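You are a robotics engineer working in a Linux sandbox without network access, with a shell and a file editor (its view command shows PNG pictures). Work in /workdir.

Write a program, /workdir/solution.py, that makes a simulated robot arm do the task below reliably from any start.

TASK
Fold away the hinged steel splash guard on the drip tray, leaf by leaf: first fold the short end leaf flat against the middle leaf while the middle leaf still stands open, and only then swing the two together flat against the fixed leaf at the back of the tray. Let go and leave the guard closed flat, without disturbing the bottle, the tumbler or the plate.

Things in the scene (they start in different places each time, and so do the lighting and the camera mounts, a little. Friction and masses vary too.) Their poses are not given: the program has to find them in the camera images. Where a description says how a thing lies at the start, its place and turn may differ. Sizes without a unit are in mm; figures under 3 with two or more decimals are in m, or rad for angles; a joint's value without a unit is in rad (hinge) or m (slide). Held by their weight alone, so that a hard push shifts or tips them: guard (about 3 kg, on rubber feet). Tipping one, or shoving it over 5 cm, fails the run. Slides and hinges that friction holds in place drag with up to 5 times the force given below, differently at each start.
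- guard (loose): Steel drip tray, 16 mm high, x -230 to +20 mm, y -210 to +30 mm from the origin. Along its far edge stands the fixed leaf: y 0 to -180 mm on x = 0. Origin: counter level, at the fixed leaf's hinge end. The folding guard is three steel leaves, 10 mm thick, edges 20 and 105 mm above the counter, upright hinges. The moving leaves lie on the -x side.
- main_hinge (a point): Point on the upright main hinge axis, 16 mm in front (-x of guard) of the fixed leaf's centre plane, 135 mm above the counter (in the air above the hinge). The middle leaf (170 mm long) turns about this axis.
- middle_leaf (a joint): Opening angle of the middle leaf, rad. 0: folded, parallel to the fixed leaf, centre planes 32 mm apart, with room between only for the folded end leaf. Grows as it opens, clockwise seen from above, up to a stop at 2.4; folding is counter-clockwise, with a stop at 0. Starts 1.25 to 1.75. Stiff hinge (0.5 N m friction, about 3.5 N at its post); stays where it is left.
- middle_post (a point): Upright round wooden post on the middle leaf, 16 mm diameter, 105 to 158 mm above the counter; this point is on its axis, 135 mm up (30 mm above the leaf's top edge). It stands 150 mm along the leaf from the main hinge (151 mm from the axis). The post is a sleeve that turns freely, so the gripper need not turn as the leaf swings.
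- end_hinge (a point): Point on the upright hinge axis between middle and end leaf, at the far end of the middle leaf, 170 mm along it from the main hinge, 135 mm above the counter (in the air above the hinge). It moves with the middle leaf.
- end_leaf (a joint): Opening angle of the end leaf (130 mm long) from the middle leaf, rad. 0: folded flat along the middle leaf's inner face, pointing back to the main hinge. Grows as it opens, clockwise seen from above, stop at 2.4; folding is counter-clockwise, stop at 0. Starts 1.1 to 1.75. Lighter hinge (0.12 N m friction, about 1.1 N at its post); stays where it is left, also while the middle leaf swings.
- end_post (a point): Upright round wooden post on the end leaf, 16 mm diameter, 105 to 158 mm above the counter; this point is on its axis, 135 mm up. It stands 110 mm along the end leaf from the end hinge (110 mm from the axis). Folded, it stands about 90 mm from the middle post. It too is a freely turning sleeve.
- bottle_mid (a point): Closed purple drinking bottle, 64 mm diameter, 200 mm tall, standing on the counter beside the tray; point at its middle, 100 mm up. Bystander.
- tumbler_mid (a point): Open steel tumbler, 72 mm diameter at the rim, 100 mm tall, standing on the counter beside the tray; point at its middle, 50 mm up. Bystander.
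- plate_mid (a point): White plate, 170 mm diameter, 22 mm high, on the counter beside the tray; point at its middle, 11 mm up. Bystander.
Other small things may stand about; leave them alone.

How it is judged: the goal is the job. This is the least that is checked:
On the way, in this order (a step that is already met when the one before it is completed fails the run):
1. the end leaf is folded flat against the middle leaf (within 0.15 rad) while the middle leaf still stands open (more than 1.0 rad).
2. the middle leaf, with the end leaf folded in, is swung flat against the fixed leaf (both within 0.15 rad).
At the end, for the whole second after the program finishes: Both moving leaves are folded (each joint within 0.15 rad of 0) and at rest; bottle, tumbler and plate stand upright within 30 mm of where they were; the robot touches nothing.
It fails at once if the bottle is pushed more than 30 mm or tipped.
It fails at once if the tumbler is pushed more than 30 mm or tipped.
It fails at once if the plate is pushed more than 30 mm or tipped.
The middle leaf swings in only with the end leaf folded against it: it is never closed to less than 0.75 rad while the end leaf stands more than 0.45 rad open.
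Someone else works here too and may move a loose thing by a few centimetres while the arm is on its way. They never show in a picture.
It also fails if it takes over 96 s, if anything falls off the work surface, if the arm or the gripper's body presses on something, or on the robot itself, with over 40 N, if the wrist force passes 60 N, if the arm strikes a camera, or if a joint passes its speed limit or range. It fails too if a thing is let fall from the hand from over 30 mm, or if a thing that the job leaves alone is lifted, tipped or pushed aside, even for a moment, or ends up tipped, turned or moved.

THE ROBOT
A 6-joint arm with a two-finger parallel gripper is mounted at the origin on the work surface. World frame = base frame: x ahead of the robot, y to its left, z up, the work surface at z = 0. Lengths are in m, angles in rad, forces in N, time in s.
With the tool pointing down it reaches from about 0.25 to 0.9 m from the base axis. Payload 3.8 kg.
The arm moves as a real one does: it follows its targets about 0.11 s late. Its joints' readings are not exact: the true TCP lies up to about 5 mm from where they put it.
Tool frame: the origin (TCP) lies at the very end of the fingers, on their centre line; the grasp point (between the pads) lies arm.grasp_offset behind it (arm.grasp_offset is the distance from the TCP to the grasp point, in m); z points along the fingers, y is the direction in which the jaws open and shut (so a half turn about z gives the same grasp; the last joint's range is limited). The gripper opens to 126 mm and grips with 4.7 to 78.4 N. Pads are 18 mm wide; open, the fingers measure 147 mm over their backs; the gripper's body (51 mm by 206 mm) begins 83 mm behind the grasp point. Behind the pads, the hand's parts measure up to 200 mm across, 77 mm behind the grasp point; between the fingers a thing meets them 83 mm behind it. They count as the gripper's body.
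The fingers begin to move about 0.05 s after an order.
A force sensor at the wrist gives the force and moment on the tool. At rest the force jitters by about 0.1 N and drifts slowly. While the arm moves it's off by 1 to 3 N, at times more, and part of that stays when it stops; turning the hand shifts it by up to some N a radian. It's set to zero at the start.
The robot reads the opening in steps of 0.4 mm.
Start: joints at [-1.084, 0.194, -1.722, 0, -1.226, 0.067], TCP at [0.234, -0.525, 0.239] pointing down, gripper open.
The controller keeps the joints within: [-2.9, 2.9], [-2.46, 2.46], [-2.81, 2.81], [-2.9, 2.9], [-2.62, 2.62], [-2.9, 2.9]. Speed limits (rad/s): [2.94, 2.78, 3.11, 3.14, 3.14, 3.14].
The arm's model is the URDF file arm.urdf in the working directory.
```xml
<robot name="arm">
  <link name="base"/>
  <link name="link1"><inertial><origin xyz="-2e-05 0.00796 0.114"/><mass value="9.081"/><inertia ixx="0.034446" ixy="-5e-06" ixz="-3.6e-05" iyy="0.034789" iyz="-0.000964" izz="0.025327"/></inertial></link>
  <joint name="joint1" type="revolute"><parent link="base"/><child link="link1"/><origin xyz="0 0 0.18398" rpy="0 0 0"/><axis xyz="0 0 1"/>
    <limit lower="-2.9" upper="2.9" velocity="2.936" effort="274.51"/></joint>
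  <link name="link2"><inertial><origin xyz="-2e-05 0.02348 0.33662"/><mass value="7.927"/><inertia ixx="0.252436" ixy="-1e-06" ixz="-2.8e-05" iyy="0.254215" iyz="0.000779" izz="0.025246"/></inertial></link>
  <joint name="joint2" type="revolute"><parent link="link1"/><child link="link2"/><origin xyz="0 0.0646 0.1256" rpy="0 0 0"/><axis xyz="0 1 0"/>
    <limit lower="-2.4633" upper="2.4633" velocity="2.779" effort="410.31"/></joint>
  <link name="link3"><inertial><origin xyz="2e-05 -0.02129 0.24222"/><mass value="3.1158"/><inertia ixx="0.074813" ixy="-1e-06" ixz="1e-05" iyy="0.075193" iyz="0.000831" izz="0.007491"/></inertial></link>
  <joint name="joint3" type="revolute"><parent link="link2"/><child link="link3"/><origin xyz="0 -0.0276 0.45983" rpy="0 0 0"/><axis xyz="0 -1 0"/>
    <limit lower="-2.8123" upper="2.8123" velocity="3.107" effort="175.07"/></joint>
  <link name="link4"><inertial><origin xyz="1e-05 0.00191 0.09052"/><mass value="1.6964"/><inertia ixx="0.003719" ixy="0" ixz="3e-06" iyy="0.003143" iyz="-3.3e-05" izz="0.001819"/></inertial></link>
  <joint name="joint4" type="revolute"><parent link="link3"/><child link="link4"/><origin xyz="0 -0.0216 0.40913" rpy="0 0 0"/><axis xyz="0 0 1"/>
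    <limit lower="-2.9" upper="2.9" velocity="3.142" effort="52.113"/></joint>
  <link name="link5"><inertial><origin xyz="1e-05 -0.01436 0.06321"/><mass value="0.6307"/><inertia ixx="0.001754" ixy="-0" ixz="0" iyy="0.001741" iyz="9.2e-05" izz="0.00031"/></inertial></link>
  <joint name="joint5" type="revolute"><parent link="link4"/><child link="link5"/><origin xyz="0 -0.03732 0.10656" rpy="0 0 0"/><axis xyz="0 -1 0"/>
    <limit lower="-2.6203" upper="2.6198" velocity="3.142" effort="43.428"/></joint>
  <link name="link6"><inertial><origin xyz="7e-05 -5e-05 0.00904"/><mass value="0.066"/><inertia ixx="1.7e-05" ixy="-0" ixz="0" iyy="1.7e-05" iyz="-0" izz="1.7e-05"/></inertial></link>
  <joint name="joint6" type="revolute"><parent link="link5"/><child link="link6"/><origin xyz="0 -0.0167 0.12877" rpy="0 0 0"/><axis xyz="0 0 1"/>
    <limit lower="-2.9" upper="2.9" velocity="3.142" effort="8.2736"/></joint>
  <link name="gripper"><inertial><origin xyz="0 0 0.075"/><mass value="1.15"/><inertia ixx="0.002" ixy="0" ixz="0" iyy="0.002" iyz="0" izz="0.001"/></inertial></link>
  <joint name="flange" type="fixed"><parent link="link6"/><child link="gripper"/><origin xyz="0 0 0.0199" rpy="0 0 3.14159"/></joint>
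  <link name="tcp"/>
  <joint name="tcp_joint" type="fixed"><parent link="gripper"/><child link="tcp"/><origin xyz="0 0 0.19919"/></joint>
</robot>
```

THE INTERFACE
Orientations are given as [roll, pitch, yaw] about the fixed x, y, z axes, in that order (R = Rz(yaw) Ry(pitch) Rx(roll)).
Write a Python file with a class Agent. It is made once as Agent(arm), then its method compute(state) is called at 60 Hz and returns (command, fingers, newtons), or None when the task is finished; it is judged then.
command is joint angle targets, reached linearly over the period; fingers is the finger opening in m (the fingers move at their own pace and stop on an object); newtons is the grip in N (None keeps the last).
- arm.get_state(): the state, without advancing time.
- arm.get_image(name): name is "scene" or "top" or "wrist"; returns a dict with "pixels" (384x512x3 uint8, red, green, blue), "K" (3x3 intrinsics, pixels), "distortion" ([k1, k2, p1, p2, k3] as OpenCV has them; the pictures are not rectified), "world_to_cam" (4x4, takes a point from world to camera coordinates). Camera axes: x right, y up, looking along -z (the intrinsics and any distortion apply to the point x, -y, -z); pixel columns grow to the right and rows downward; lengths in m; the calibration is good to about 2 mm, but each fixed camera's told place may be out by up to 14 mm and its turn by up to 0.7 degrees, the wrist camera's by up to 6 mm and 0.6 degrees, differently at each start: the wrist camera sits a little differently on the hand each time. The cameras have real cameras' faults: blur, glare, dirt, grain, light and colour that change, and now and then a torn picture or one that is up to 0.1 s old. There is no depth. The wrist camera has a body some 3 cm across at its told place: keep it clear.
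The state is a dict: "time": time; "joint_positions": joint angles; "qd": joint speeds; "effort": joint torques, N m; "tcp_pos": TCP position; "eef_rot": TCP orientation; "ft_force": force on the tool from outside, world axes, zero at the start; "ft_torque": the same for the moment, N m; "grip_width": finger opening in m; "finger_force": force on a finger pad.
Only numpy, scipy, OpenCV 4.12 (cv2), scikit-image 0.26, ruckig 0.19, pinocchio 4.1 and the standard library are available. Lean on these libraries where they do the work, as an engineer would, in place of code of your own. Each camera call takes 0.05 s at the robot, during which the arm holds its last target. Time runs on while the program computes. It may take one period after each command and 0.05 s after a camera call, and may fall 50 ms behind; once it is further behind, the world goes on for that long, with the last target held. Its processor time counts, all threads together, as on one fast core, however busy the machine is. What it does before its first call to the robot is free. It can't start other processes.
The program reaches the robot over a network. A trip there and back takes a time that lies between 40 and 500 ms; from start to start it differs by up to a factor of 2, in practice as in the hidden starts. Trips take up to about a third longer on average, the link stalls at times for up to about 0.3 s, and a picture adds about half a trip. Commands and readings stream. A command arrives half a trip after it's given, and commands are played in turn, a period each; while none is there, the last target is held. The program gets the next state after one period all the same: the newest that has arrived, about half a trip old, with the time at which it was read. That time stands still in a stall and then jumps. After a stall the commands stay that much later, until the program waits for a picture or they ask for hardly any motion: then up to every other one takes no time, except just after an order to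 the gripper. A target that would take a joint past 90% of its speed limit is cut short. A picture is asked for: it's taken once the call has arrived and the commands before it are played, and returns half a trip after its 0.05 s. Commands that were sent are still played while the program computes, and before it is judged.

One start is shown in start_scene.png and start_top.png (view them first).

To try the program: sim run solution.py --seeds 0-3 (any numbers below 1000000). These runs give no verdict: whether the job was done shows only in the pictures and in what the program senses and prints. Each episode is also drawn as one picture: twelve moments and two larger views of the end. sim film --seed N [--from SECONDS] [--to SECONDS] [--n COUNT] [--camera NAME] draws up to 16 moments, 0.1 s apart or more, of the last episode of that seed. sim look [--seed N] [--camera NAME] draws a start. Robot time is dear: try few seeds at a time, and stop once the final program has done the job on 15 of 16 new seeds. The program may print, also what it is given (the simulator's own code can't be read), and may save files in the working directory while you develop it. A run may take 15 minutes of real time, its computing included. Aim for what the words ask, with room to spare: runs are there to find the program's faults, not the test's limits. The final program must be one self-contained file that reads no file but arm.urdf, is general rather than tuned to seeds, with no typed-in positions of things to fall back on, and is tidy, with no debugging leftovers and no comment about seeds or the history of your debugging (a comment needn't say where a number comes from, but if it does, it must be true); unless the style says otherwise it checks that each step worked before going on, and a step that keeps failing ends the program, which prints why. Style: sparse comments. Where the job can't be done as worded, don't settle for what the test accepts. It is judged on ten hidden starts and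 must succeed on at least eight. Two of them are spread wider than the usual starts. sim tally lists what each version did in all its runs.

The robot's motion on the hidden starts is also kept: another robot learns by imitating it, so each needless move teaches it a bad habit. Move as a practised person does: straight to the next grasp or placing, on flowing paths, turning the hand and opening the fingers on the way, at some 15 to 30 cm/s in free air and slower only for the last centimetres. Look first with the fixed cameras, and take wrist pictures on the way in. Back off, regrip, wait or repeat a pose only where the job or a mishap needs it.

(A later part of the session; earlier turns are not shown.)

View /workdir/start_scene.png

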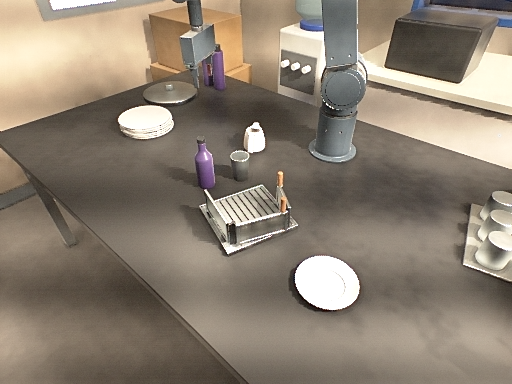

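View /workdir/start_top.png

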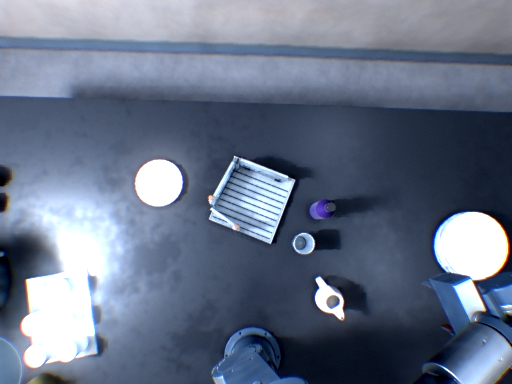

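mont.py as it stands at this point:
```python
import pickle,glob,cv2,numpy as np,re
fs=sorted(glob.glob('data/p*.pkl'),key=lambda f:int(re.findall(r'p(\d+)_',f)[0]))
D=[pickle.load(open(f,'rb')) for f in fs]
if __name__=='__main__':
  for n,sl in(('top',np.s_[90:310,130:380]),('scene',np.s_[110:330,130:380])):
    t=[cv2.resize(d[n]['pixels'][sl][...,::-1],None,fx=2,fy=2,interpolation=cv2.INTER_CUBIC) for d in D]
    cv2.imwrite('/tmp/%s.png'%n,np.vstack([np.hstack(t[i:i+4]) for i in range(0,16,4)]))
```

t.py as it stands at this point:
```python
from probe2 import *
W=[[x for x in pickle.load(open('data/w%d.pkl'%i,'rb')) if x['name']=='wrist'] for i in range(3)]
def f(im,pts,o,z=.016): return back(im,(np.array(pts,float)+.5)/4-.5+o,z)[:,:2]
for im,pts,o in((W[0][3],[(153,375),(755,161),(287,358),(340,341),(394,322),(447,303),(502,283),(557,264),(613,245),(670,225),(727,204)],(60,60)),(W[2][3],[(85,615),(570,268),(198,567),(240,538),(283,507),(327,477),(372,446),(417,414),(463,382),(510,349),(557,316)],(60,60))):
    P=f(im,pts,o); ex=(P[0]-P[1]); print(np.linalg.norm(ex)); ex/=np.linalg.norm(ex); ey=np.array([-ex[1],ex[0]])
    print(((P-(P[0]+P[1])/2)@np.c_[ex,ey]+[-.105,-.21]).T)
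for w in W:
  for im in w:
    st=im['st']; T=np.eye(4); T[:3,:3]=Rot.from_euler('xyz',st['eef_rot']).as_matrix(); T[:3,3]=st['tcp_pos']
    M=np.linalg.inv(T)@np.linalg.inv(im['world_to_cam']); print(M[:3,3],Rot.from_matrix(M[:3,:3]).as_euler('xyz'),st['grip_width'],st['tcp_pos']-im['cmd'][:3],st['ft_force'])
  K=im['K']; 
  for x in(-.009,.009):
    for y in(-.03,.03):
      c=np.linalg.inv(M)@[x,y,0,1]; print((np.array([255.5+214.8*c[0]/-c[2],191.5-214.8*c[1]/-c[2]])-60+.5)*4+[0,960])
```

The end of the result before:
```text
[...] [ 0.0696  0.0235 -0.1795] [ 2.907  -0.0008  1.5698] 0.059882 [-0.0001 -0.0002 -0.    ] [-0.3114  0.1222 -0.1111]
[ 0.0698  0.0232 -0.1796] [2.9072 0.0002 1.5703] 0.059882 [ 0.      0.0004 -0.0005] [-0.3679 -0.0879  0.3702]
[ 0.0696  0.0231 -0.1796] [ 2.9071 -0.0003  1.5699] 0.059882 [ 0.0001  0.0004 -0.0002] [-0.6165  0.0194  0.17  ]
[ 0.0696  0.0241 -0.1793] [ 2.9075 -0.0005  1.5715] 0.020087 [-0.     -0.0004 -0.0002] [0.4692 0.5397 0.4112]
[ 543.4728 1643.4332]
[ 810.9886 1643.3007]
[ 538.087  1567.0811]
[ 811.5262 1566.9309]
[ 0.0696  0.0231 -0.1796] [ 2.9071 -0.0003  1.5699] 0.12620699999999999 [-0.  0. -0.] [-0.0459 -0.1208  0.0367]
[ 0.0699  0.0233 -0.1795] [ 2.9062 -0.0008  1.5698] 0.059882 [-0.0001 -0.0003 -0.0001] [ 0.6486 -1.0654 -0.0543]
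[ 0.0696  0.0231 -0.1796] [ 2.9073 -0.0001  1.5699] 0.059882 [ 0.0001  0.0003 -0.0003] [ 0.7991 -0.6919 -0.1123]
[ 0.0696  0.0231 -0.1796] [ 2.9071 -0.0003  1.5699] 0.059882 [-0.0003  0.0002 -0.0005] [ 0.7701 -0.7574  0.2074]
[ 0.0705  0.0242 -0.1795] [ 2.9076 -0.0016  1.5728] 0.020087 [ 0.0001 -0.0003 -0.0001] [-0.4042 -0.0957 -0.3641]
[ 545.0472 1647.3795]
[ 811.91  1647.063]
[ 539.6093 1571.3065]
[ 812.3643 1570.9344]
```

```bash
cd /workdir; cat > vision.py <<'E'
import cv2
import numpy as np
import pinocchio as pin
from scipy import ndimage
from scipy.spatial.transform import Rotation

cv2.setNumThreads(1)

# Guard geometry, m. A guard state is [x, y, yaw, middle angle, end angle].
TRAY_X, TRAY_Y, TRAY_Z = (-0.230, 0.020), (-0.210, 0.030), 0.016
GROOVE_X, GROOVE_Y = -0.0325 - 0.0228 * np.arange(9), (-0.199, 0.019)
LEAF_TOP, LEAF_HALF = 0.105, 0.005
POST_TOP, POST_RADIUS = 0.158, 0.008
MAIN_HINGE = np.array([-0.016, 0.0, 0.0])
END_HINGE = np.array([0.170, -0.008, 0.0])
TRAY, MIDDLE, END, HAND = range(4)
ANGLE = {MIDDLE: 3, END: 4}
# Leaf frames lie on their hinges with x along the leaf; a leaf folds towards +y.
LEAF = {TRAY: ((0, -0.180), (0, 0)), MIDDLE: ((0.004, -0.016), (0.166, -0.016)),
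        END: ((0.004, -0.008), (0.130, -0.008))}
POST = {MIDDLE: np.array([0.150, -0.016, 0.0]), END: np.array([0.110, -0.008, 0.0])}
GREY, ORANGE = 0, 1
HAND_EDGES=[]

def turn(p, angle):
    c, s = np.cos(angle), np.sin(angle)
    x, y = c * p[..., 0] - s * p[..., 1], s * p[..., 0] + c * p[..., 1]
    return np.stack([x, y, np.broadcast_to(p[..., 2], x.shape)], -1)


def heading(g, body):
    return g[2] + (0, -np.pi / 2 - g[3], np.pi / 2 - g[3] - g[4])[body]


def to_world(g, body, p):
    if body == TRAY:
        origin = np.array([g[0], g[1], 0.0])
    else:
        origin = to_world(g, body - 1, MAIN_HINGE if body == MIDDLE else END_HINGE)
    return origin + turn(np.asarray(p, float), heading(g, body))


def strip(start, end, across, count, both=True):
    """Samples of a bright band: [rising edge, falling edge, a point further along] each."""
    start, end, across = (np.array(v, float) for v in (start, end, across))
    p = start + np.outer((np.arange(count) + 0.5) / count, end - start)
    along = 0.001 * (end - start) / np.linalg.norm(end - start)
    return np.stack([p - across, p + across, p - across + along], 1)


class Marks:
    """Edge samples of the model. sign: the brightness steps expected at the two edge points."""

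    def __init__(self, parts):
        self.points = np.concatenate([p[0] for p in parts])
        self.body, self.channel, self.sign = (
            np.concatenate([np.repeat([p[i]], len(p[0]), 0) for p in parts]) for i in (1, 2, 3))

    def keep(self, which):
        for name in ("points", "body", "channel", "sign"):
            setattr(self, name, getattr(self, name)[which])
        return self


def tray_parts():
    parts = [(strip((x, GROOVE_Y[0], TRAY_Z), (x, GROOVE_Y[1], TRAY_Z), (0.0013, 0, 0), 12),
              TRAY, GREY, (-1, 1)) for x in GROOVE_X]
    corners = np.array([(TRAY_X[i], TRAY_Y[j], TRAY_Z) for i, j in ((0, 0), (1, 0), (1, 1), (0, 1))])
    for a, b in zip(corners, np.roll(corners, -1, 0)):
        inward = turn(b - a, np.pi / 2) / np.linalg.norm(b - a) * 0.002
        parts.append((strip(a + inward, b + inward, inward, 20), TRAY, GREY, (1.5, 0)))
    return parts


def leaf_part(body):
    a, b = (np.array([*p, LEAF_TOP]) for p in LEAF[body])
    return strip(a, b, turn(b - a, np.pi / 2) / np.linalg.norm(b - a) * LEAF_HALF, 16), body, GREY, (1, -1)


def post_parts(g, body, eye):
    """The outline of a post as seen from eye: its two sides and the far rim of its cap."""
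    away = turn(to_world(g, body, POST[body]) - eye, -heading(g, body)) * (1, 1, 0)
    away *= POST_RADIUS / np.linalg.norm(away)
    foot, top = POST[body] + (0, 0, LEAF_TOP + 0.010), POST[body] + (0, 0, POST_TOP)
    parts = [(strip(foot, top, turn(away, np.pi / 2), 8), body, ORANGE, (1, -1))]
    for angle in np.linspace(-1.2, 1.2, 7):
        out = turn(away, angle)
        centre, along = top + 0.7 * out, 0.1 * turn(out, np.pi / 2)
        parts.append((strip(centre - along, centre + along, -0.3 * out, 1), body, ORANGE, (1.5, 0)))
    return parts


def sample(image, uv):
    flat = np.float32(uv).reshape(len(uv), -1, 2)
    return cv2.remap(image, flat, None, cv2.INTER_LINEAR).reshape(uv.shape[:-1] + image.shape[2:])


class View:
    """One picture. A fit state is a guard state followed by the camera's shift and turn."""

    def __init__(self, picture, hand=None, opening=0.0):
        self.K = np.array(picture["K"], float)
        self.pose = np.linalg.inv(picture["world_to_cam"]) @ np.diag([1.0, -1, -1, 1])
        self.hand, self.opening = hand, opening
        rgb = cv2.undistort(picture["pixels"], self.K, np.array(picture["distortion"], float))
        rgb = cv2.GaussianBlur(np.float32(rgb), (0, 0), 0.7)
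        r, g, b = cv2.split(rgb)
        grey = (r + g + b) / 3
        self.grey = np.log(grey + 20)
        self.orange = cv2.GaussianBlur(np.minimum(1.5 * (r - g), r - b) / (grey + 30), (0, 0), 0.7)
        self.slopes = cv2.merge([cv2.Sobel(c, -1, i, 1 - i, scale=1 / 8)
                                 for c in (self.grey, self.orange) for i in (1, 0)])
        noise = np.median(np.abs(self.slopes[100:240:3, 100:400:3]), (0, 1))
        self.floor = np.array([0.015 + 1.5 * noise[1], 0.025 + 1.5 * noise[3]])

    def camera(self, x):
        R = self.pose[:3, :3]
        return R @ cv2.Rodrigues(x[8:11])[0], self.pose[:3, 3] + R @ x[5:8]

    def project(self, x, points):
        R, eye = self.camera(x)
        p = (points - eye) @ (R @ self.K.T)
        return p[..., :2] / p[..., 2:]

    def world(self, x, marks):
        out = np.empty_like(marks.points)
        for body in np.unique(marks.body):
            p = marks.points[marks.body == body]
            out[marks.body == body] = (
                p @ self.hand[:3, :3].T + self.hand[:3, 3] if body == HAND else to_world(x, body, p))
        return out

    def clear_mask(self, x):
        """The part of the picture that the hand does not cover."""
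        mask = np.zeros(self.grey.shape, np.uint8)
        mask[5:-5, 5:-5] = 1
        if self.hand is not None:
            mask[248:] = 0
            for side in (-1, 1):
                box = np.array([(a, side * (self.opening / 2 + b), z) for a in (-0.012, 0.013)
                                for b, z in ((-0.004, 0.004), (0.010, 0.004), (-0.004, -0.05), (0.030, -0.05))])
                uv = self.project(x, box @ self.hand[:3, :3].T + self.hand[:3, 3])
                cv2.fillConvexPoly(mask, cv2.convexHull(np.int32(uv)), 0)
        return mask

    def visible_marks(self, x):
        eye = self.camera(x)[1]
        parts = tray_parts() + [leaf_part(body) for body in LEAF]
        parts += post_parts(x, MIDDLE, eye) + post_parts(x, END, eye)
        marks = Marks(parts)
        p = self.world(x, marks)[:, 0]
        seen = sample(self.clear_mask(x), self.project(x, p)) > 0
        for body, ends in LEAF.items():
            a, b = (to_world(x, body, (*e, 0)) for e in ends)
            angle = np.arctan2(b[1] - a[1], b[0] - a[0])
            local, ray = turn(p - a, -angle), turn(eye - p, -angle)
            low = np.array([-0.008, -0.009, 0.018]) - local
            high = np.array([np.linalg.norm(b - a) + 0.008, 0.009, LEAF_TOP + 0.003]) - local
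            t = np.sort([low / (ray + 1e-9), high / (ray + 1e-9)], 0)
            seen &= (p[:, 2] > 0.1) | (np.maximum(t[0].max(1), 0) > t[1].min(1))
        return marks.keep(seen)

    def response(self, uv, marks, shifts, slides=(0,)):
        """Edge evidence (-1 to 1) for marks shifted along their normals; also those normals."""
        along = uv[..., 2, :] - uv[..., 0, :]
        along /= np.linalg.norm(along, axis=-1, keepdims=True)
        normal = along[..., ::-1] * (1, -1)
        width = np.sum((uv[..., 1, :] - uv[..., 0, :]) * normal, -1, keepdims=True)
        normal = normal * np.where(width < 0, -1, 1)
        spread = np.maximum(1.1 - np.abs(width) / 2, 0) * (marks.sign[:, 1:] != 0) * normal
        edges = np.stack([uv[..., 0, :] - spread, uv[..., 1, :] + spread], -2)
        grid = (normal[..., None, None, :] * np.reshape(shifts, (-1, 1, 1))
                + along[..., None, None, :] * np.reshape(slides, (-1, 1)))
        slope = sample(self.slopes, edges[..., None, None, :] + grid[..., None, :, :, :]).mean(-2)
        slope = np.where(marks.channel[:, None, None, None] == ORANGE, slope[..., 2:], slope[..., :2])
        step = np.sum(np.sum(slope * normal[..., None, None, :], -1) * marks.sign[..., None], -2) / 2
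        return step / (np.abs(step) + self.floor[marks.channel][:, None]), normal

    def find_tray(self, x, reach, swing, count):
        """Best tray poses within reach and swing of x, by matching grooves and rim on the tray plane."""
        cell = 0.0025
        middle = np.array([np.mean(TRAY_X), np.mean(TRAY_Y), TRAY_Z])
        centre = to_world(x, TRAY, middle)
        n, m = int(reach / cell), int(reach / cell) + 54
        square = np.float32([(0, 0), (2 * m, 0), (2 * m, 2 * m), (0, 2 * m)])
        grey = np.where(self.clear_mask(x) > 0, self.grey, np.float32(np.nan))
        yaws = x[2] + np.arange(-swing, swing + 1e-6, 0.035)
        scores = []
        for yaw in yaws:
            corners = self.project(x, centre + turn(np.c_[(square - m) * cell, np.zeros(4)], yaw))
            flat = cv2.warpPerspective(grey, cv2.getPerspectiveTransform(square, np.float32(corners)),
                                       (2 * m + 1,) * 2, flags=cv2.INTER_LINEAR | cv2.WARP_INVERSE_MAP,
                                       borderValue=np.nan)

            def line(kernel, box):
                r = cv2.filter2D(flat, -1, np.float32(kernel))
                cv2.patchNaNs(r, 0)
                return cv2.blur(r / (np.abs(r) + 2 * self.floor[GREY]), box)

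            def at(image, px, py):
                i, j = (m + int(round(d / cell)) for d in (py - middle[1], px - middle[0]))
                return image[i - n:i + n + 1, j - n:j + n + 1]

            groove = line([[0.5, 0, -1, 0, 0.5]], (1, 87))
            rim_x, rim_y = line([[-0.5, -0.5, 0, 0.5, 0.5]], (1, 95)), line([[-0.5], [-0.5], [0], [0.5], [0.5]], (99, 1))
            scores.append(sum(at(groove, gx, middle[1]) for gx in GROOVE_X)
                          + 1.5 * (at(rim_x, TRAY_X[0], middle[1]) - at(rim_x, TRAY_X[1], middle[1])
                                   + at(rim_y, middle[0], TRAY_Y[0]) - at(rim_y, middle[0], TRAY_Y[1])))
        scores, found = np.array(scores), []
        for _ in range(count):
            k, i, j = np.unravel_index(scores.argmax(), scores.shape)
            y = x.copy()
            y[:2] = (centre + turn(np.array([j - n, i - n, 0]) * cell - middle, yaws[k]))[:2]
            y[2] = yaws[k]
            found.append((scores[k, i, j], y))
            scores[max(k - 3, 0):k + 4, max(i - 6, 0):i + 7, max(j - 5, 0):j + 6] = -9
        return found

    def find_leaves(self, x, middle_angles, end_angles):
        a, b = (v.reshape(-1, 1, 1) for v in np.meshgrid(middle_angles, end_angles))
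        eye, mask, score = self.camera(x)[1], self.clear_mask(x), 0
        for body in (MIDDLE, END):
            marks = Marks([leaf_part(body)] + post_parts(x, body, eye)).keep(np.s_[::2])
            uv = self.project(x, to_world((*x[:3], a, b), body, marks.points))
            evidence = self.response(uv, marks, (0,))[0][..., 0] * sample(mask, uv[..., 0, :])
            score = score + evidence @ (1.0 + marks.channel)
        y = x.copy()
        y[3:5] = a.flat[score.argmax()], b.flat[score.argmax()]
        return score.max() / 8, y

    def refine(self, x, prior, information):
        """Robust Gauss-Newton on the edges. Returns state, covariance and share matched per body."""
        x = x.copy()
        for i, span in enumerate((3.5, 3.0, 2.0, 2.0, 1.5)):
            if i in (0, 2):
                marks = self.visible_marks(x)
            uv = self.project(x, self.world(x, marks))
            shifts = np.arange(-span, span + 0.01, 0.25)
            evidence, normal = self.response(uv, marks, shifts, (-2, 0, 2))
            best = evidence.argmax(1)
            strength, miss = evidence.max(1), shifts[best]
            strength[(best == 0) | (best == len(shifts) - 1)] = 0
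            if i in (0, 2):
                moved = [self.project(y, self.world(y, marks))[:, 0] for y in x + 1e-5 * np.eye(len(x))]
                J = np.sum((np.array(moved) - uv[:, 0]) * normal, -1).T / 1e-5
            step = np.zeros(len(x))
            for _ in range(4):
                weight = np.clip(strength - 0.2, 0, 1) / (1 + ((miss - J @ step) / (0.4 * span)) ** 2) ** 2
                H = (J.T * weight) @ J + information
                step = np.linalg.solve(H, J.T @ (weight * miss) + information @ (prior - x))
            x += step
        good = (strength > 0.3) & (np.abs(miss - J @ step) < 1.2)
        self.dbg = uv, good, marks, miss - J@step
        share = [good[marks.body == body].sum() / max(np.sum(marks.body == body), 8) for body in range(4)]
        return x, np.linalg.inv(H), share

    def locate(self, prior, sigma, reach, swing, middle_angles, end_angles):
        options = []
        for tray_score, x in self.find_tray(prior, reach, swing, 3):
            leaf_score, x = self.find_leaves(x, middle_angles, end_angles)
            options.append((tray_score + leaf_score, x))
        self.opts=[round(float(o[0]),1) for o in options]
        return self.refine(max(options, key=lambda o: o[0])[1], prior, np.diag(np.array(sigma) ** -2.0))
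E
cat > tv.py <<'E'
from vision import *
from mont import D
import time
np.set_printoptions(precision=3,suppress=True,linewidth=170)
def draw(im,v,x,S=480):
    uv,good,m,_=v.dbg; c=uv[:,0].mean(0); h=max(np.abs(uv[:,0]-c).max()*1.15,45); s=S/2/h
    p=cv2.undistort(im['pixels'],v.K,np.array(im['distortion']))[...,::-1]
    o=cv2.warpAffine(p,np.array([[s,0,S/2-s*c[0]],[0,s,S/2-s*c[1]]]),(S,S),flags=cv2.INTER_CUBIC)
    for q,g,sg in zip(uv,good,m.sign):
        for k in range(2 if sg[1]<0 else 1):
            pt=q[k] if sg[1]<=0 else q[:2].mean(0)
            cv2.circle(o,tuple(np.int32((pt-c)*s+S/2+.5).tolist()),1,(0,255,0) if g else (0,0,255),-1)
    return o
if __name__=='__main__':
  T={'scene':[],'top':[]}
  for d in D:
    for n in T:
        t=time.process_time(); v=View(d[n])
        x,C,sh=v.locate(np.r_[.65,.09,0,1.5,1.42,np.zeros(6)],[1,1,1,1,1]+[.008]*3+[.007]*3,.3,1.05,np.arange(1.0,2.1,.04),np.arange(.85,2.1,.06))
        print(n[:3],x[:5],np.sqrt(np.diag(C))[:5],np.array(sh),v.opts,round(time.process_time()-t,2)); T[n].append(draw(d[n],v,x))
  for n,t in T.items(): cv2.imwrite('/tmp/%s.png'%n,np.vstack([np.hstack(t[i:i+4]) for i in range(0,16,4)]))
E
OMP_NUM_THREADS=1 python tv.py
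```

View /tmp/scene.png

```text
sce [ 0.704  0.055 -0.18   1.425  1.344] [0.01  0.01  0.01  0.012 0.025] [1.    0.839 0.839 0.   ] [12.4, 8.2, 7.8] 0.56
top [ 0.687  0.072 -0.189  1.576  1.315] [0.012 0.012 0.01  0.016 0.023] [0.908 0.516 0.419 0.   ] [11.2, 8.6, 8.1] 0.37
sce [ 0.712  0.056 -0.29   1.646  1.717] [0.01  0.01  0.01  0.018 0.027] [0.992 0.935 0.871 0.   ] [11.3, 7.8, 8.3] 0.31
top [ 0.724  0.05  -0.298  1.652  1.704] [0.011 0.012 0.009 0.013 0.024] [1.    0.839 0.871 0.   ] [13.3, 9.3, 8.4] 0.32
sce [0.602 0.15  0.27  1.293 1.357] [0.01  0.01  0.011 0.011 0.029] [1.    0.903 0.839 0.   ] [10.5, 5.3, 7.6] 0.34
top [0.598 0.134 0.264 1.3   1.386] [0.011 0.012 0.009 0.013 0.019] [1.    0.935 0.935 0.   ] [16.0, 11.2, 9.2] 0.34
sce [0.7   0.087 0.098 1.293 1.357] [0.01  0.01  0.011 0.012 0.038] [0.928 0.742 0.774 0.   ] [8.8, 6.7, 5.7] 0.3
top [0.695 0.092 0.076 1.266 1.859] [0.011 0.012 0.009 0.014 0.025] [0.97  0.839 0.677 0.   ] [13.3, 10.9, 9.5] 0.44
sce [0.607 0.087 0.116 1.539 1.573] [0.01  0.01  0.01  0.012 0.029] [1.    0.903 0.871 0.   ] [10.9, 6.2, 6.8] 0.42
top [0.623 0.075 0.108 1.565 1.574] [0.011 0.012 0.01  0.015 0.02 ] [0.878 0.839 0.935 0.   ] [14.0, 9.8, 9.5] 0.38
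sce [ 0.6    0.074 -0.196  1.497  1.409] [0.01  0.011 0.011 0.015 0.032] [0.876 0.677 0.742 0.   ] [8.6, 7.1, 6.6] 0.39
top [ 0.6    0.078 -0.213  1.583  1.289] [0.011 0.012 0.009 0.016 0.024] [1.    0.968 0.516 0.   ] [15.3, 10.5, 10.4] 0.42
sce [ 0.722 -0.091 -0.472  1.748  1.504] [0.01  0.01  0.01  0.025 0.03 ] [0.984 0.871 0.677 0.   ] [11.4, 7.0, 6.5] 0.4
top [ 0.704 -0.099 -0.482  1.751  1.506] [0.011 0.012 0.01  0.017 0.035] [0.976 0.806 0.548 0.   ] [11.1, 7.6, 7.7] 0.36
sce [0.653 0.286 0.12  1.404 1.68 ] [0.009 0.01  0.009 0.01  0.026] [0.977 0.742 0.968 0.   ] [12.9, 10.3, 7.6] 0.31
top [0.665 0.271 0.125 1.391 1.685] [0.011 0.012 0.009 0.013 0.027] [1.    0.581 0.935 0.   ] [15.5, 11.0, 10.9] 0.37
sce [ 0.644 -0.008 -0.344  1.702  1.338] [0.01  0.01  0.011 0.023 0.032] [0.889 0.774 0.645 0.   ] [11.1, 8.7, 7.5] 0.38
top [ 0.629 -0.022 -0.361  1.703  1.34 ] [0.011 0.012 0.009 0.014 0.016] [1.    0.806 1.    0.   ] [15.8, 10.3, 11.0] 0.44
sce [0.595 0.142 0.614 1.614 1.685] [0.01  0.01  0.011 0.012 0.03 ] [0.992 0.839 0.871 0.   ] [13.3, 9.9, 9.1] 0.4
top [0.616 0.144 0.605 1.691 1.843] [0.012 0.012 0.01  0.019 0.027] [0.884 0.613 0.548 0.   ] [11.0, 8.8, 7.6] 0.38
sce [ 0.632  0.122 -0.173  1.504  1.187] [0.01  0.01  0.011 0.012 0.028] [0.981 0.935 0.935 0.   ] [10.7, 7.7, 6.5] 0.38
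top [ 0.633  0.107 -0.177  1.496  1.182] [0.011 0.012 0.009 0.011 0.018] [1.    0.613 0.935 0.   ] [15.4, 10.3, 10.8] 0.39
sce [0.584 0.261 0.121 1.437 1.225] [0.009 0.01  0.01  0.009 0.025] [1.    0.968 1.    0.   ] [12.0, 8.6, 6.6] 0.34
top [0.584 0.266 0.121 1.425 1.278] [0.011 0.012 0.009 0.016 0.026] [0.994 0.548 0.871 0.   ] [14.5, 10.3, 10.4] 0.39
sce [ 0.649  0.035 -0.216  1.309  1.718] [0.01  0.01  0.01  0.014 0.03 ] [1.    0.935 0.903 0.   ] [13.3, 9.6, 7.8] 0.4
top [ 0.637  0.034 -0.226  1.679  1.784] [0.012 0.012 0.012 0.042 0.055] [0.597 0.323 0.194 0.   ] [7.3, 4.6, 4.7] 0.43
sce [0.593 0.259 0.384 1.29  1.728] [0.009 0.01  0.01  0.011 0.035] [1.    0.548 0.903 0.   ] [10.8, 6.5, 6.6] 0.41
top [0.614 0.264 0.39  1.286 1.748] [0.011 0.012 0.01  0.012 0.025] [1.    0.774 0.935 0.   ] [13.4, 9.4, 9.4] 0.45
sce [0.665 0.17  0.352 1.56  1.439] [0.01  0.01  0.011 0.012 0.031] [1.    0.806 0.806 0.   ] [9.3, 7.2, 5.7] 0.41
top [0.661 0.172 0.348 1.58  1.476] [0.011 0.012 0.009 0.017 0.022] [1.    0.484 0.935 0.   ] [14.1, 10.7, 10.2] 0.4
sce [ 0.635  0.246 -0.074  1.545  1.17 ] [0.009 0.01  0.01  0.009 0.025] [0.991 0.839 0.839 0.   ] [12.0, 8.7, 8.1] 0.41
top [ 0.642  0.248 -0.067  1.55   1.19 ] [0.011 0.012 0.01  0.017 0.026] [0.961 0.548 0.677 0.   ] [12.5, 9.5, 9.1] 0.4
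```

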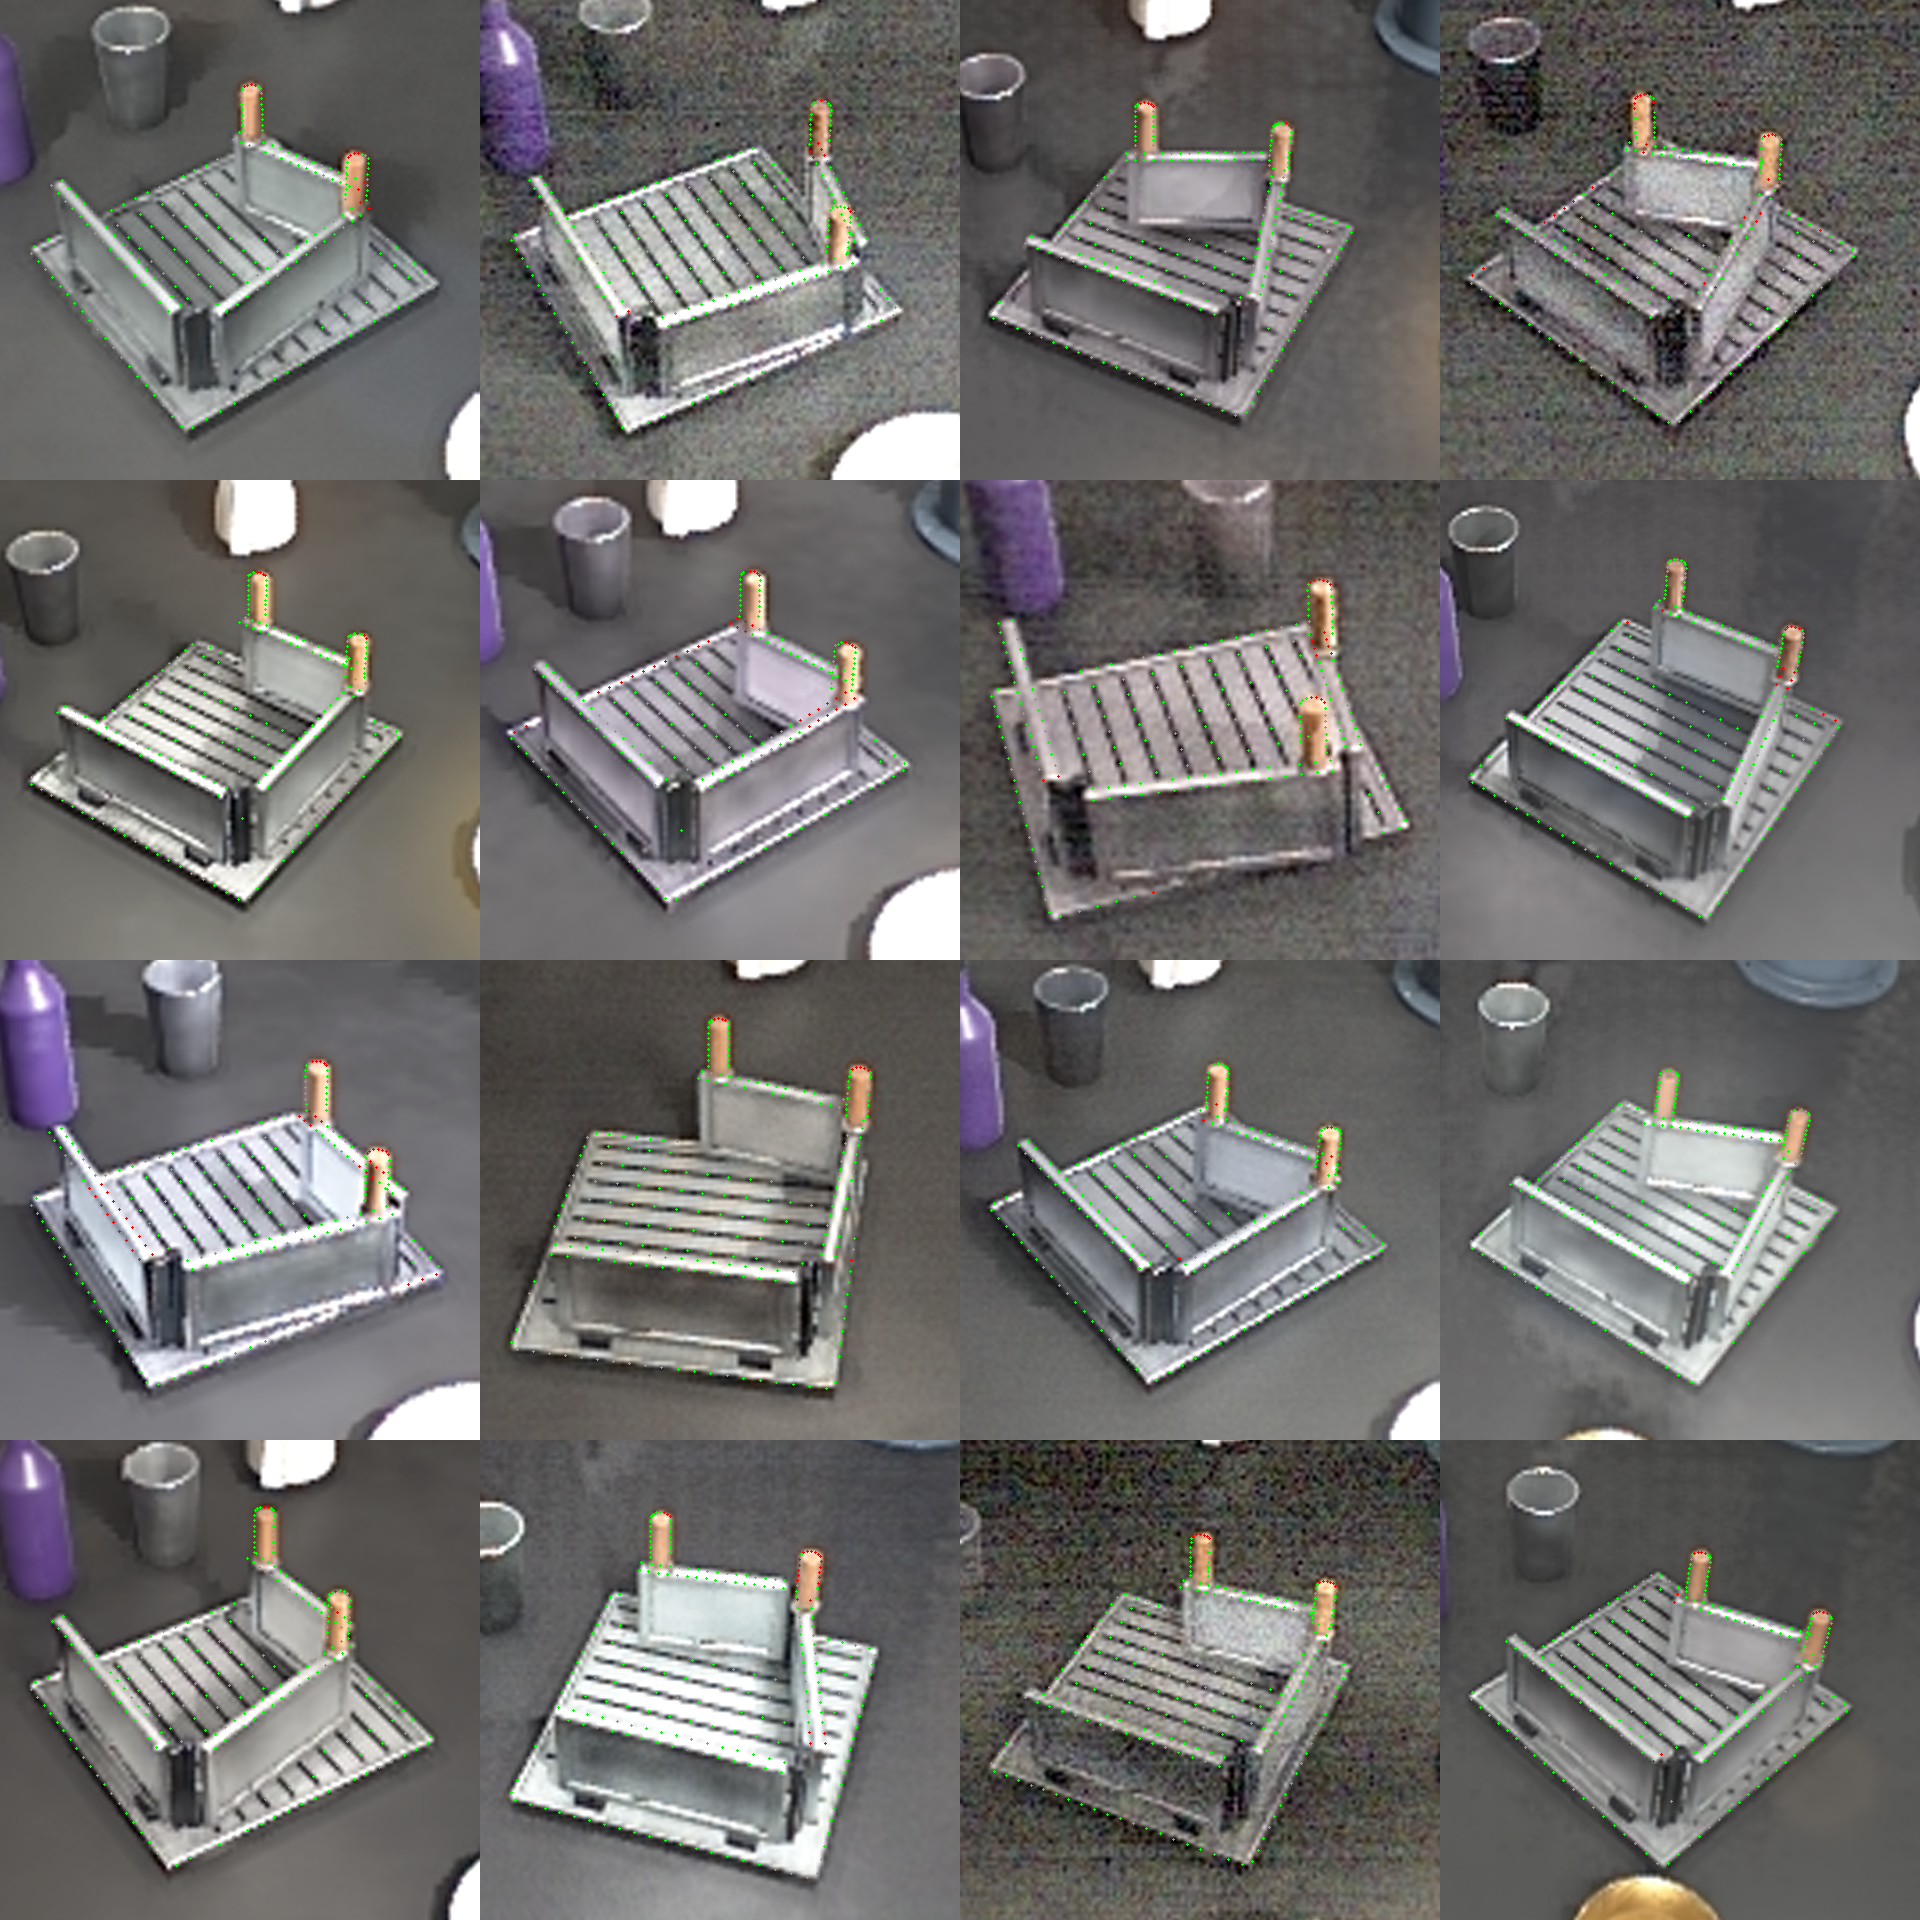

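```bash
cd /workdir; python - <<'E'
s=open('vision.py').read()
a=s.index("        self.grey = np.log"); b=s.index("        noise =")
s=s[:a]+'''        self.grey = np.log(grey + 20)
        orange = cv2.GaussianBlur(np.minimum(1.5 * (r - g), r - b), (0, 0), 0.7)
        level = cv2.blur(grey, (13, 13)) + 20
        self.slopes = cv2.merge([cv2.Sobel(c, -1, i, 1 - i, scale=1 / 8) / level
                                 for c in (grey, orange) for i in (1, 0)])
'''+s[b:]
open('vision.py','w').write(s)
E
cat > tw.py <<'E'
from tv import *
import pickle,vision
from scipy.optimize import least_squares
MOUNT=np.eye(4); MOUNT[:3,:3]=Rotation.from_euler('xyz',[2.9071,-.0003,1.5699]).as_matrix(); MOUNT[:3,3]=[.0696,.0231,-.1796]
T=[];obs=[];X=[]
for i in range(3):
    L=pickle.load(open('data/w%d.pkl'%i,'rb'))
    v=View(L[2]); g,C,sh=v.locate(np.r_[.65,.09,0,1.5,1.42,np.zeros(6)],[1,1,1,1,1]+[.008]*3+[.007]*3,.3,1.05,np.arange(1.0,2.1,.04),np.arange(.85,2.1,.06)); print('scene',g[:5])
    for im in [x for x in L if x['name']=='wrist'][1:]:
        t=time.process_time(); v=View(im,np.linalg.inv(im['world_to_cam'])@np.linalg.inv(MOUNT),im['st']['grip_width'])
        x,C,sh=v.locate(np.r_[g[:5],np.zeros(6)],[1,1,1,.05,.05]+[.003]*3+[.005]*3,.08,.28,g[3]+np.arange(-.15,.16,.03),g[4]+np.arange(-.2,.21,.04))
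        print(x[:5],x[5:]*1e3,np.sqrt(np.diag(C))[:5],np.array(sh),v.opts,round(time.process_time()-t,2)); T.append(draw(im,v,x))
        m=v.visible_marks(x); uv=v.project(x,v.world(x,m)); sh=np.arange(-2.5,2.51,.1); e,n=v.response(uv,m,sh,(-2,0,2))
        k=(e.max(1)>.35)&(abs(sh[e.argmax(1)])<2.4); tgt=(uv[:,0]+n*sh[e.argmax(1)][:,None])[k]
        obs.append((i,v,m.keep(k),tgt,n[k]))
    X.append(x)
cv2.imwrite('/tmp/z.png',np.vstack([np.hstack(T[i:i+4]) for i in range(0,12,4)]))
names='gx gpitch gz rim hx hy ex ey eoff moff epost mpost ptop'.split()
def res(p):
    q=p[33:]; r=[]
    vision.MAIN_HINGE=np.array([-.016+q[4],q[5],0]); vision.END_HINGE=np.array([.17+q[6],-.008+q[7],0])
    for i,v,m,tgt,n in obs:
        x=p[11*i:11*i+11]; P0=m.points; P=P0.copy()
        k=m.sign[:,0]<0; P[k,:,0]+=q[0]+q[1]*P[k,:,0]/.2; P[k,:,2]+=q[2]
        k=(m.body==0)&(m.sign[:,1]==0); P[k,:,:2]+=q[3]*(P[k,:,:2]-[-.105,-.09])/.122
        P[m.body==2,:,1]+=q[8]; P[m.body==1,:,1]+=q[9]
        P[(m.body==2)&(m.channel==1),:,0]+=q[10]; P[(m.body==1)&(m.channel==1),:,0]+=q[11]; P[(m.channel==1),:,2]+=q[12]
        m.points=P; r.append(np.sum((v.project(x,v.world(x,m))[:,0]-tgt)*n,1)); m.points=P0
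    for i in range(3): r+=[p[11*i+5:11*i+8]/.006,p[11*i+8:11*i+11]/.01]
    return np.concatenate(r+[q/np.array([5,5,5,5,.1,.1,.1,8,8,.1,.1,.1,.1])*1e3])
o=least_squares(res,np.r_[np.ravel(X),np.zeros(13)],loss='soft_l1',f_scale=.5,x_scale='jac'); sd=np.sqrt(np.diag(np.linalg.inv(o.jac.T@o.jac)))*.5
for i in range(3): print(o.x[11*i:11*i+5],o.x[11*i+5:11*i+11]*1e3,sd[11*i+5:11*i+11]*1e3)
for n,a,b in zip(names,o.x[33:],sd[33:]): print(n,round(a*1e3,2),round(b*1e3,2))
print(np.median(abs(o.fun))); np.save('data/ba.npy',o.x)
E
OMP_NUM_THREADS=1 python tw.py
```

View /tmp/z.png

```text
scene [0.605 0.085 0.115 1.549 1.573]
[0.61  0.083 0.103 1.543 1.58 ] [ 0.001 -0.137  0.572  0.818  0.452  0.107] [0.004 0.004 0.006 0.008 0.012] [1.    0.538 0.846 0.   ] [11.2, 8.4, 7.9] 0.09
[0.61  0.082 0.102 1.542 1.582] [-0.001 -0.13   0.543  0.679  0.398  0.095] [0.004 0.004 0.006 0.007 0.012] [0.992 0.    0.826 0.   ] [9.5, 7.9, 7.3] 0.09
[0.611 0.081 0.1   1.542 1.581] [-0.    -0.074  0.308  0.675  0.338  0.081] [0.004 0.004 0.006 0.007 0.012] [1.    0.    0.773 0.   ] [8.7, 7.1, 6.5] 0.09
[0.608 0.076 0.108 1.552 1.585] [ 0.001 -0.175  0.743 -1.585 -0.488 -0.112] [0.003 0.003 0.006 0.007 0.014] [0.95  1.    0.818 0.   ] [9.7, 8.2, 8.1] 0.11
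scene [ 0.703  0.054 -0.18   1.41   1.355]
[ 0.701  0.06  -0.187  1.413  1.369] [ 0.004 -0.835  3.492  1.08   0.617  0.146] [0.004 0.004 0.007 0.011 0.018] [1.    0.25  0.583 0.   ] [9.7, 8.1, 7.2] 0.1
[ 0.701  0.059 -0.189  1.399  1.391] [-0.004 -0.797  3.34   1.158  0.976  0.234] [0.004 0.004 0.007 0.007 0.012] [1.    0.    0.818 0.   ] [8.9, 6.9, 6.9] 0.05
[ 0.701  0.058 -0.19   1.399  1.381] [ 0.    -0.823  3.444  1.474  1.162  0.277] [0.004 0.004 0.007 0.007 0.013] [1.    0.    0.727 0.   ] [7.8, 7.3, 6.7] 0.09
[ 0.699  0.06  -0.191  1.407  1.337] [ 0.002 -0.67   2.817  3.303 -0.206 -0.051] [0.003 0.003 0.006 0.007 0.015] [0.99  1.    0.545 0.   ] [7.8, 6.1, 6.5] 0.09
scene [ 0.71   0.054 -0.287  1.655  1.703]
[ 0.716  0.056 -0.291  1.649  1.711] [ 0.003 -0.765  3.185  1.855  2.03   0.485] [0.004 0.004 0.007 0.009 0.016] [1.   0.   0.84 0.  ] [8.9, 7.5, 6.5] 0.09
[ 0.716  0.055 -0.293  1.651  1.706] [-0.001 -0.863  3.624  1.532  2.221  0.529] [0.004 0.004 0.007 0.009 0.016] [0.99 0.   0.84 0.  ] [8.2, 6.0, 6.5] 0.08
[ 0.716  0.055 -0.294  1.657  1.698] [-0.001 -0.739  3.104  1.123  2.181  0.519] [0.003 0.004 0.007 0.008 0.014] [0.976 0.    0.826 0.   ] [7.2, 5.6, 5.6] 0.1
[ 0.712  0.053 -0.292  1.644  1.711] [ 0.008 -0.735  3.09  -0.154  1.435  0.342] [0.003 0.004 0.006 0.006 0.01 ] [1.    0.846 0.828 0.   ] [11.3, 10.0, 9.4] 0.12
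[0.612 0.077 0.103 1.552 1.569] [-1.149 -1.104 -0.146  8.994 -4.458 -0.398] [0.757 0.51  0.371 1.406 1.356 4.863]
[ 0.697  0.058 -0.188  1.408  1.366] [ 2.407  3.266  3.772 17.002  1.835 -0.042] [0.751 0.591 0.415 1.671 1.464 4.848]
[ 0.716  0.053 -0.292  1.652  1.695] [-3.608 -2.307  3.261  4.188  4.856  1.134] [0.67  0.501 0.435 1.256 1.509 5.105]
gx 1.39 0.17
gpitch 1.1 0.26
gz -1.82 0.32
rim 0.32 0.24
hx -0.03 0.06
hy -0.01 0.05
ex 0.0 0.05
ey 0.27 0.4
eoff -0.44 0.45
moff 0.02 0.05
epost 0.0 0.05
mpost 0.03 0.06
ptop -0.0 0.05
0.1296802157764907
```

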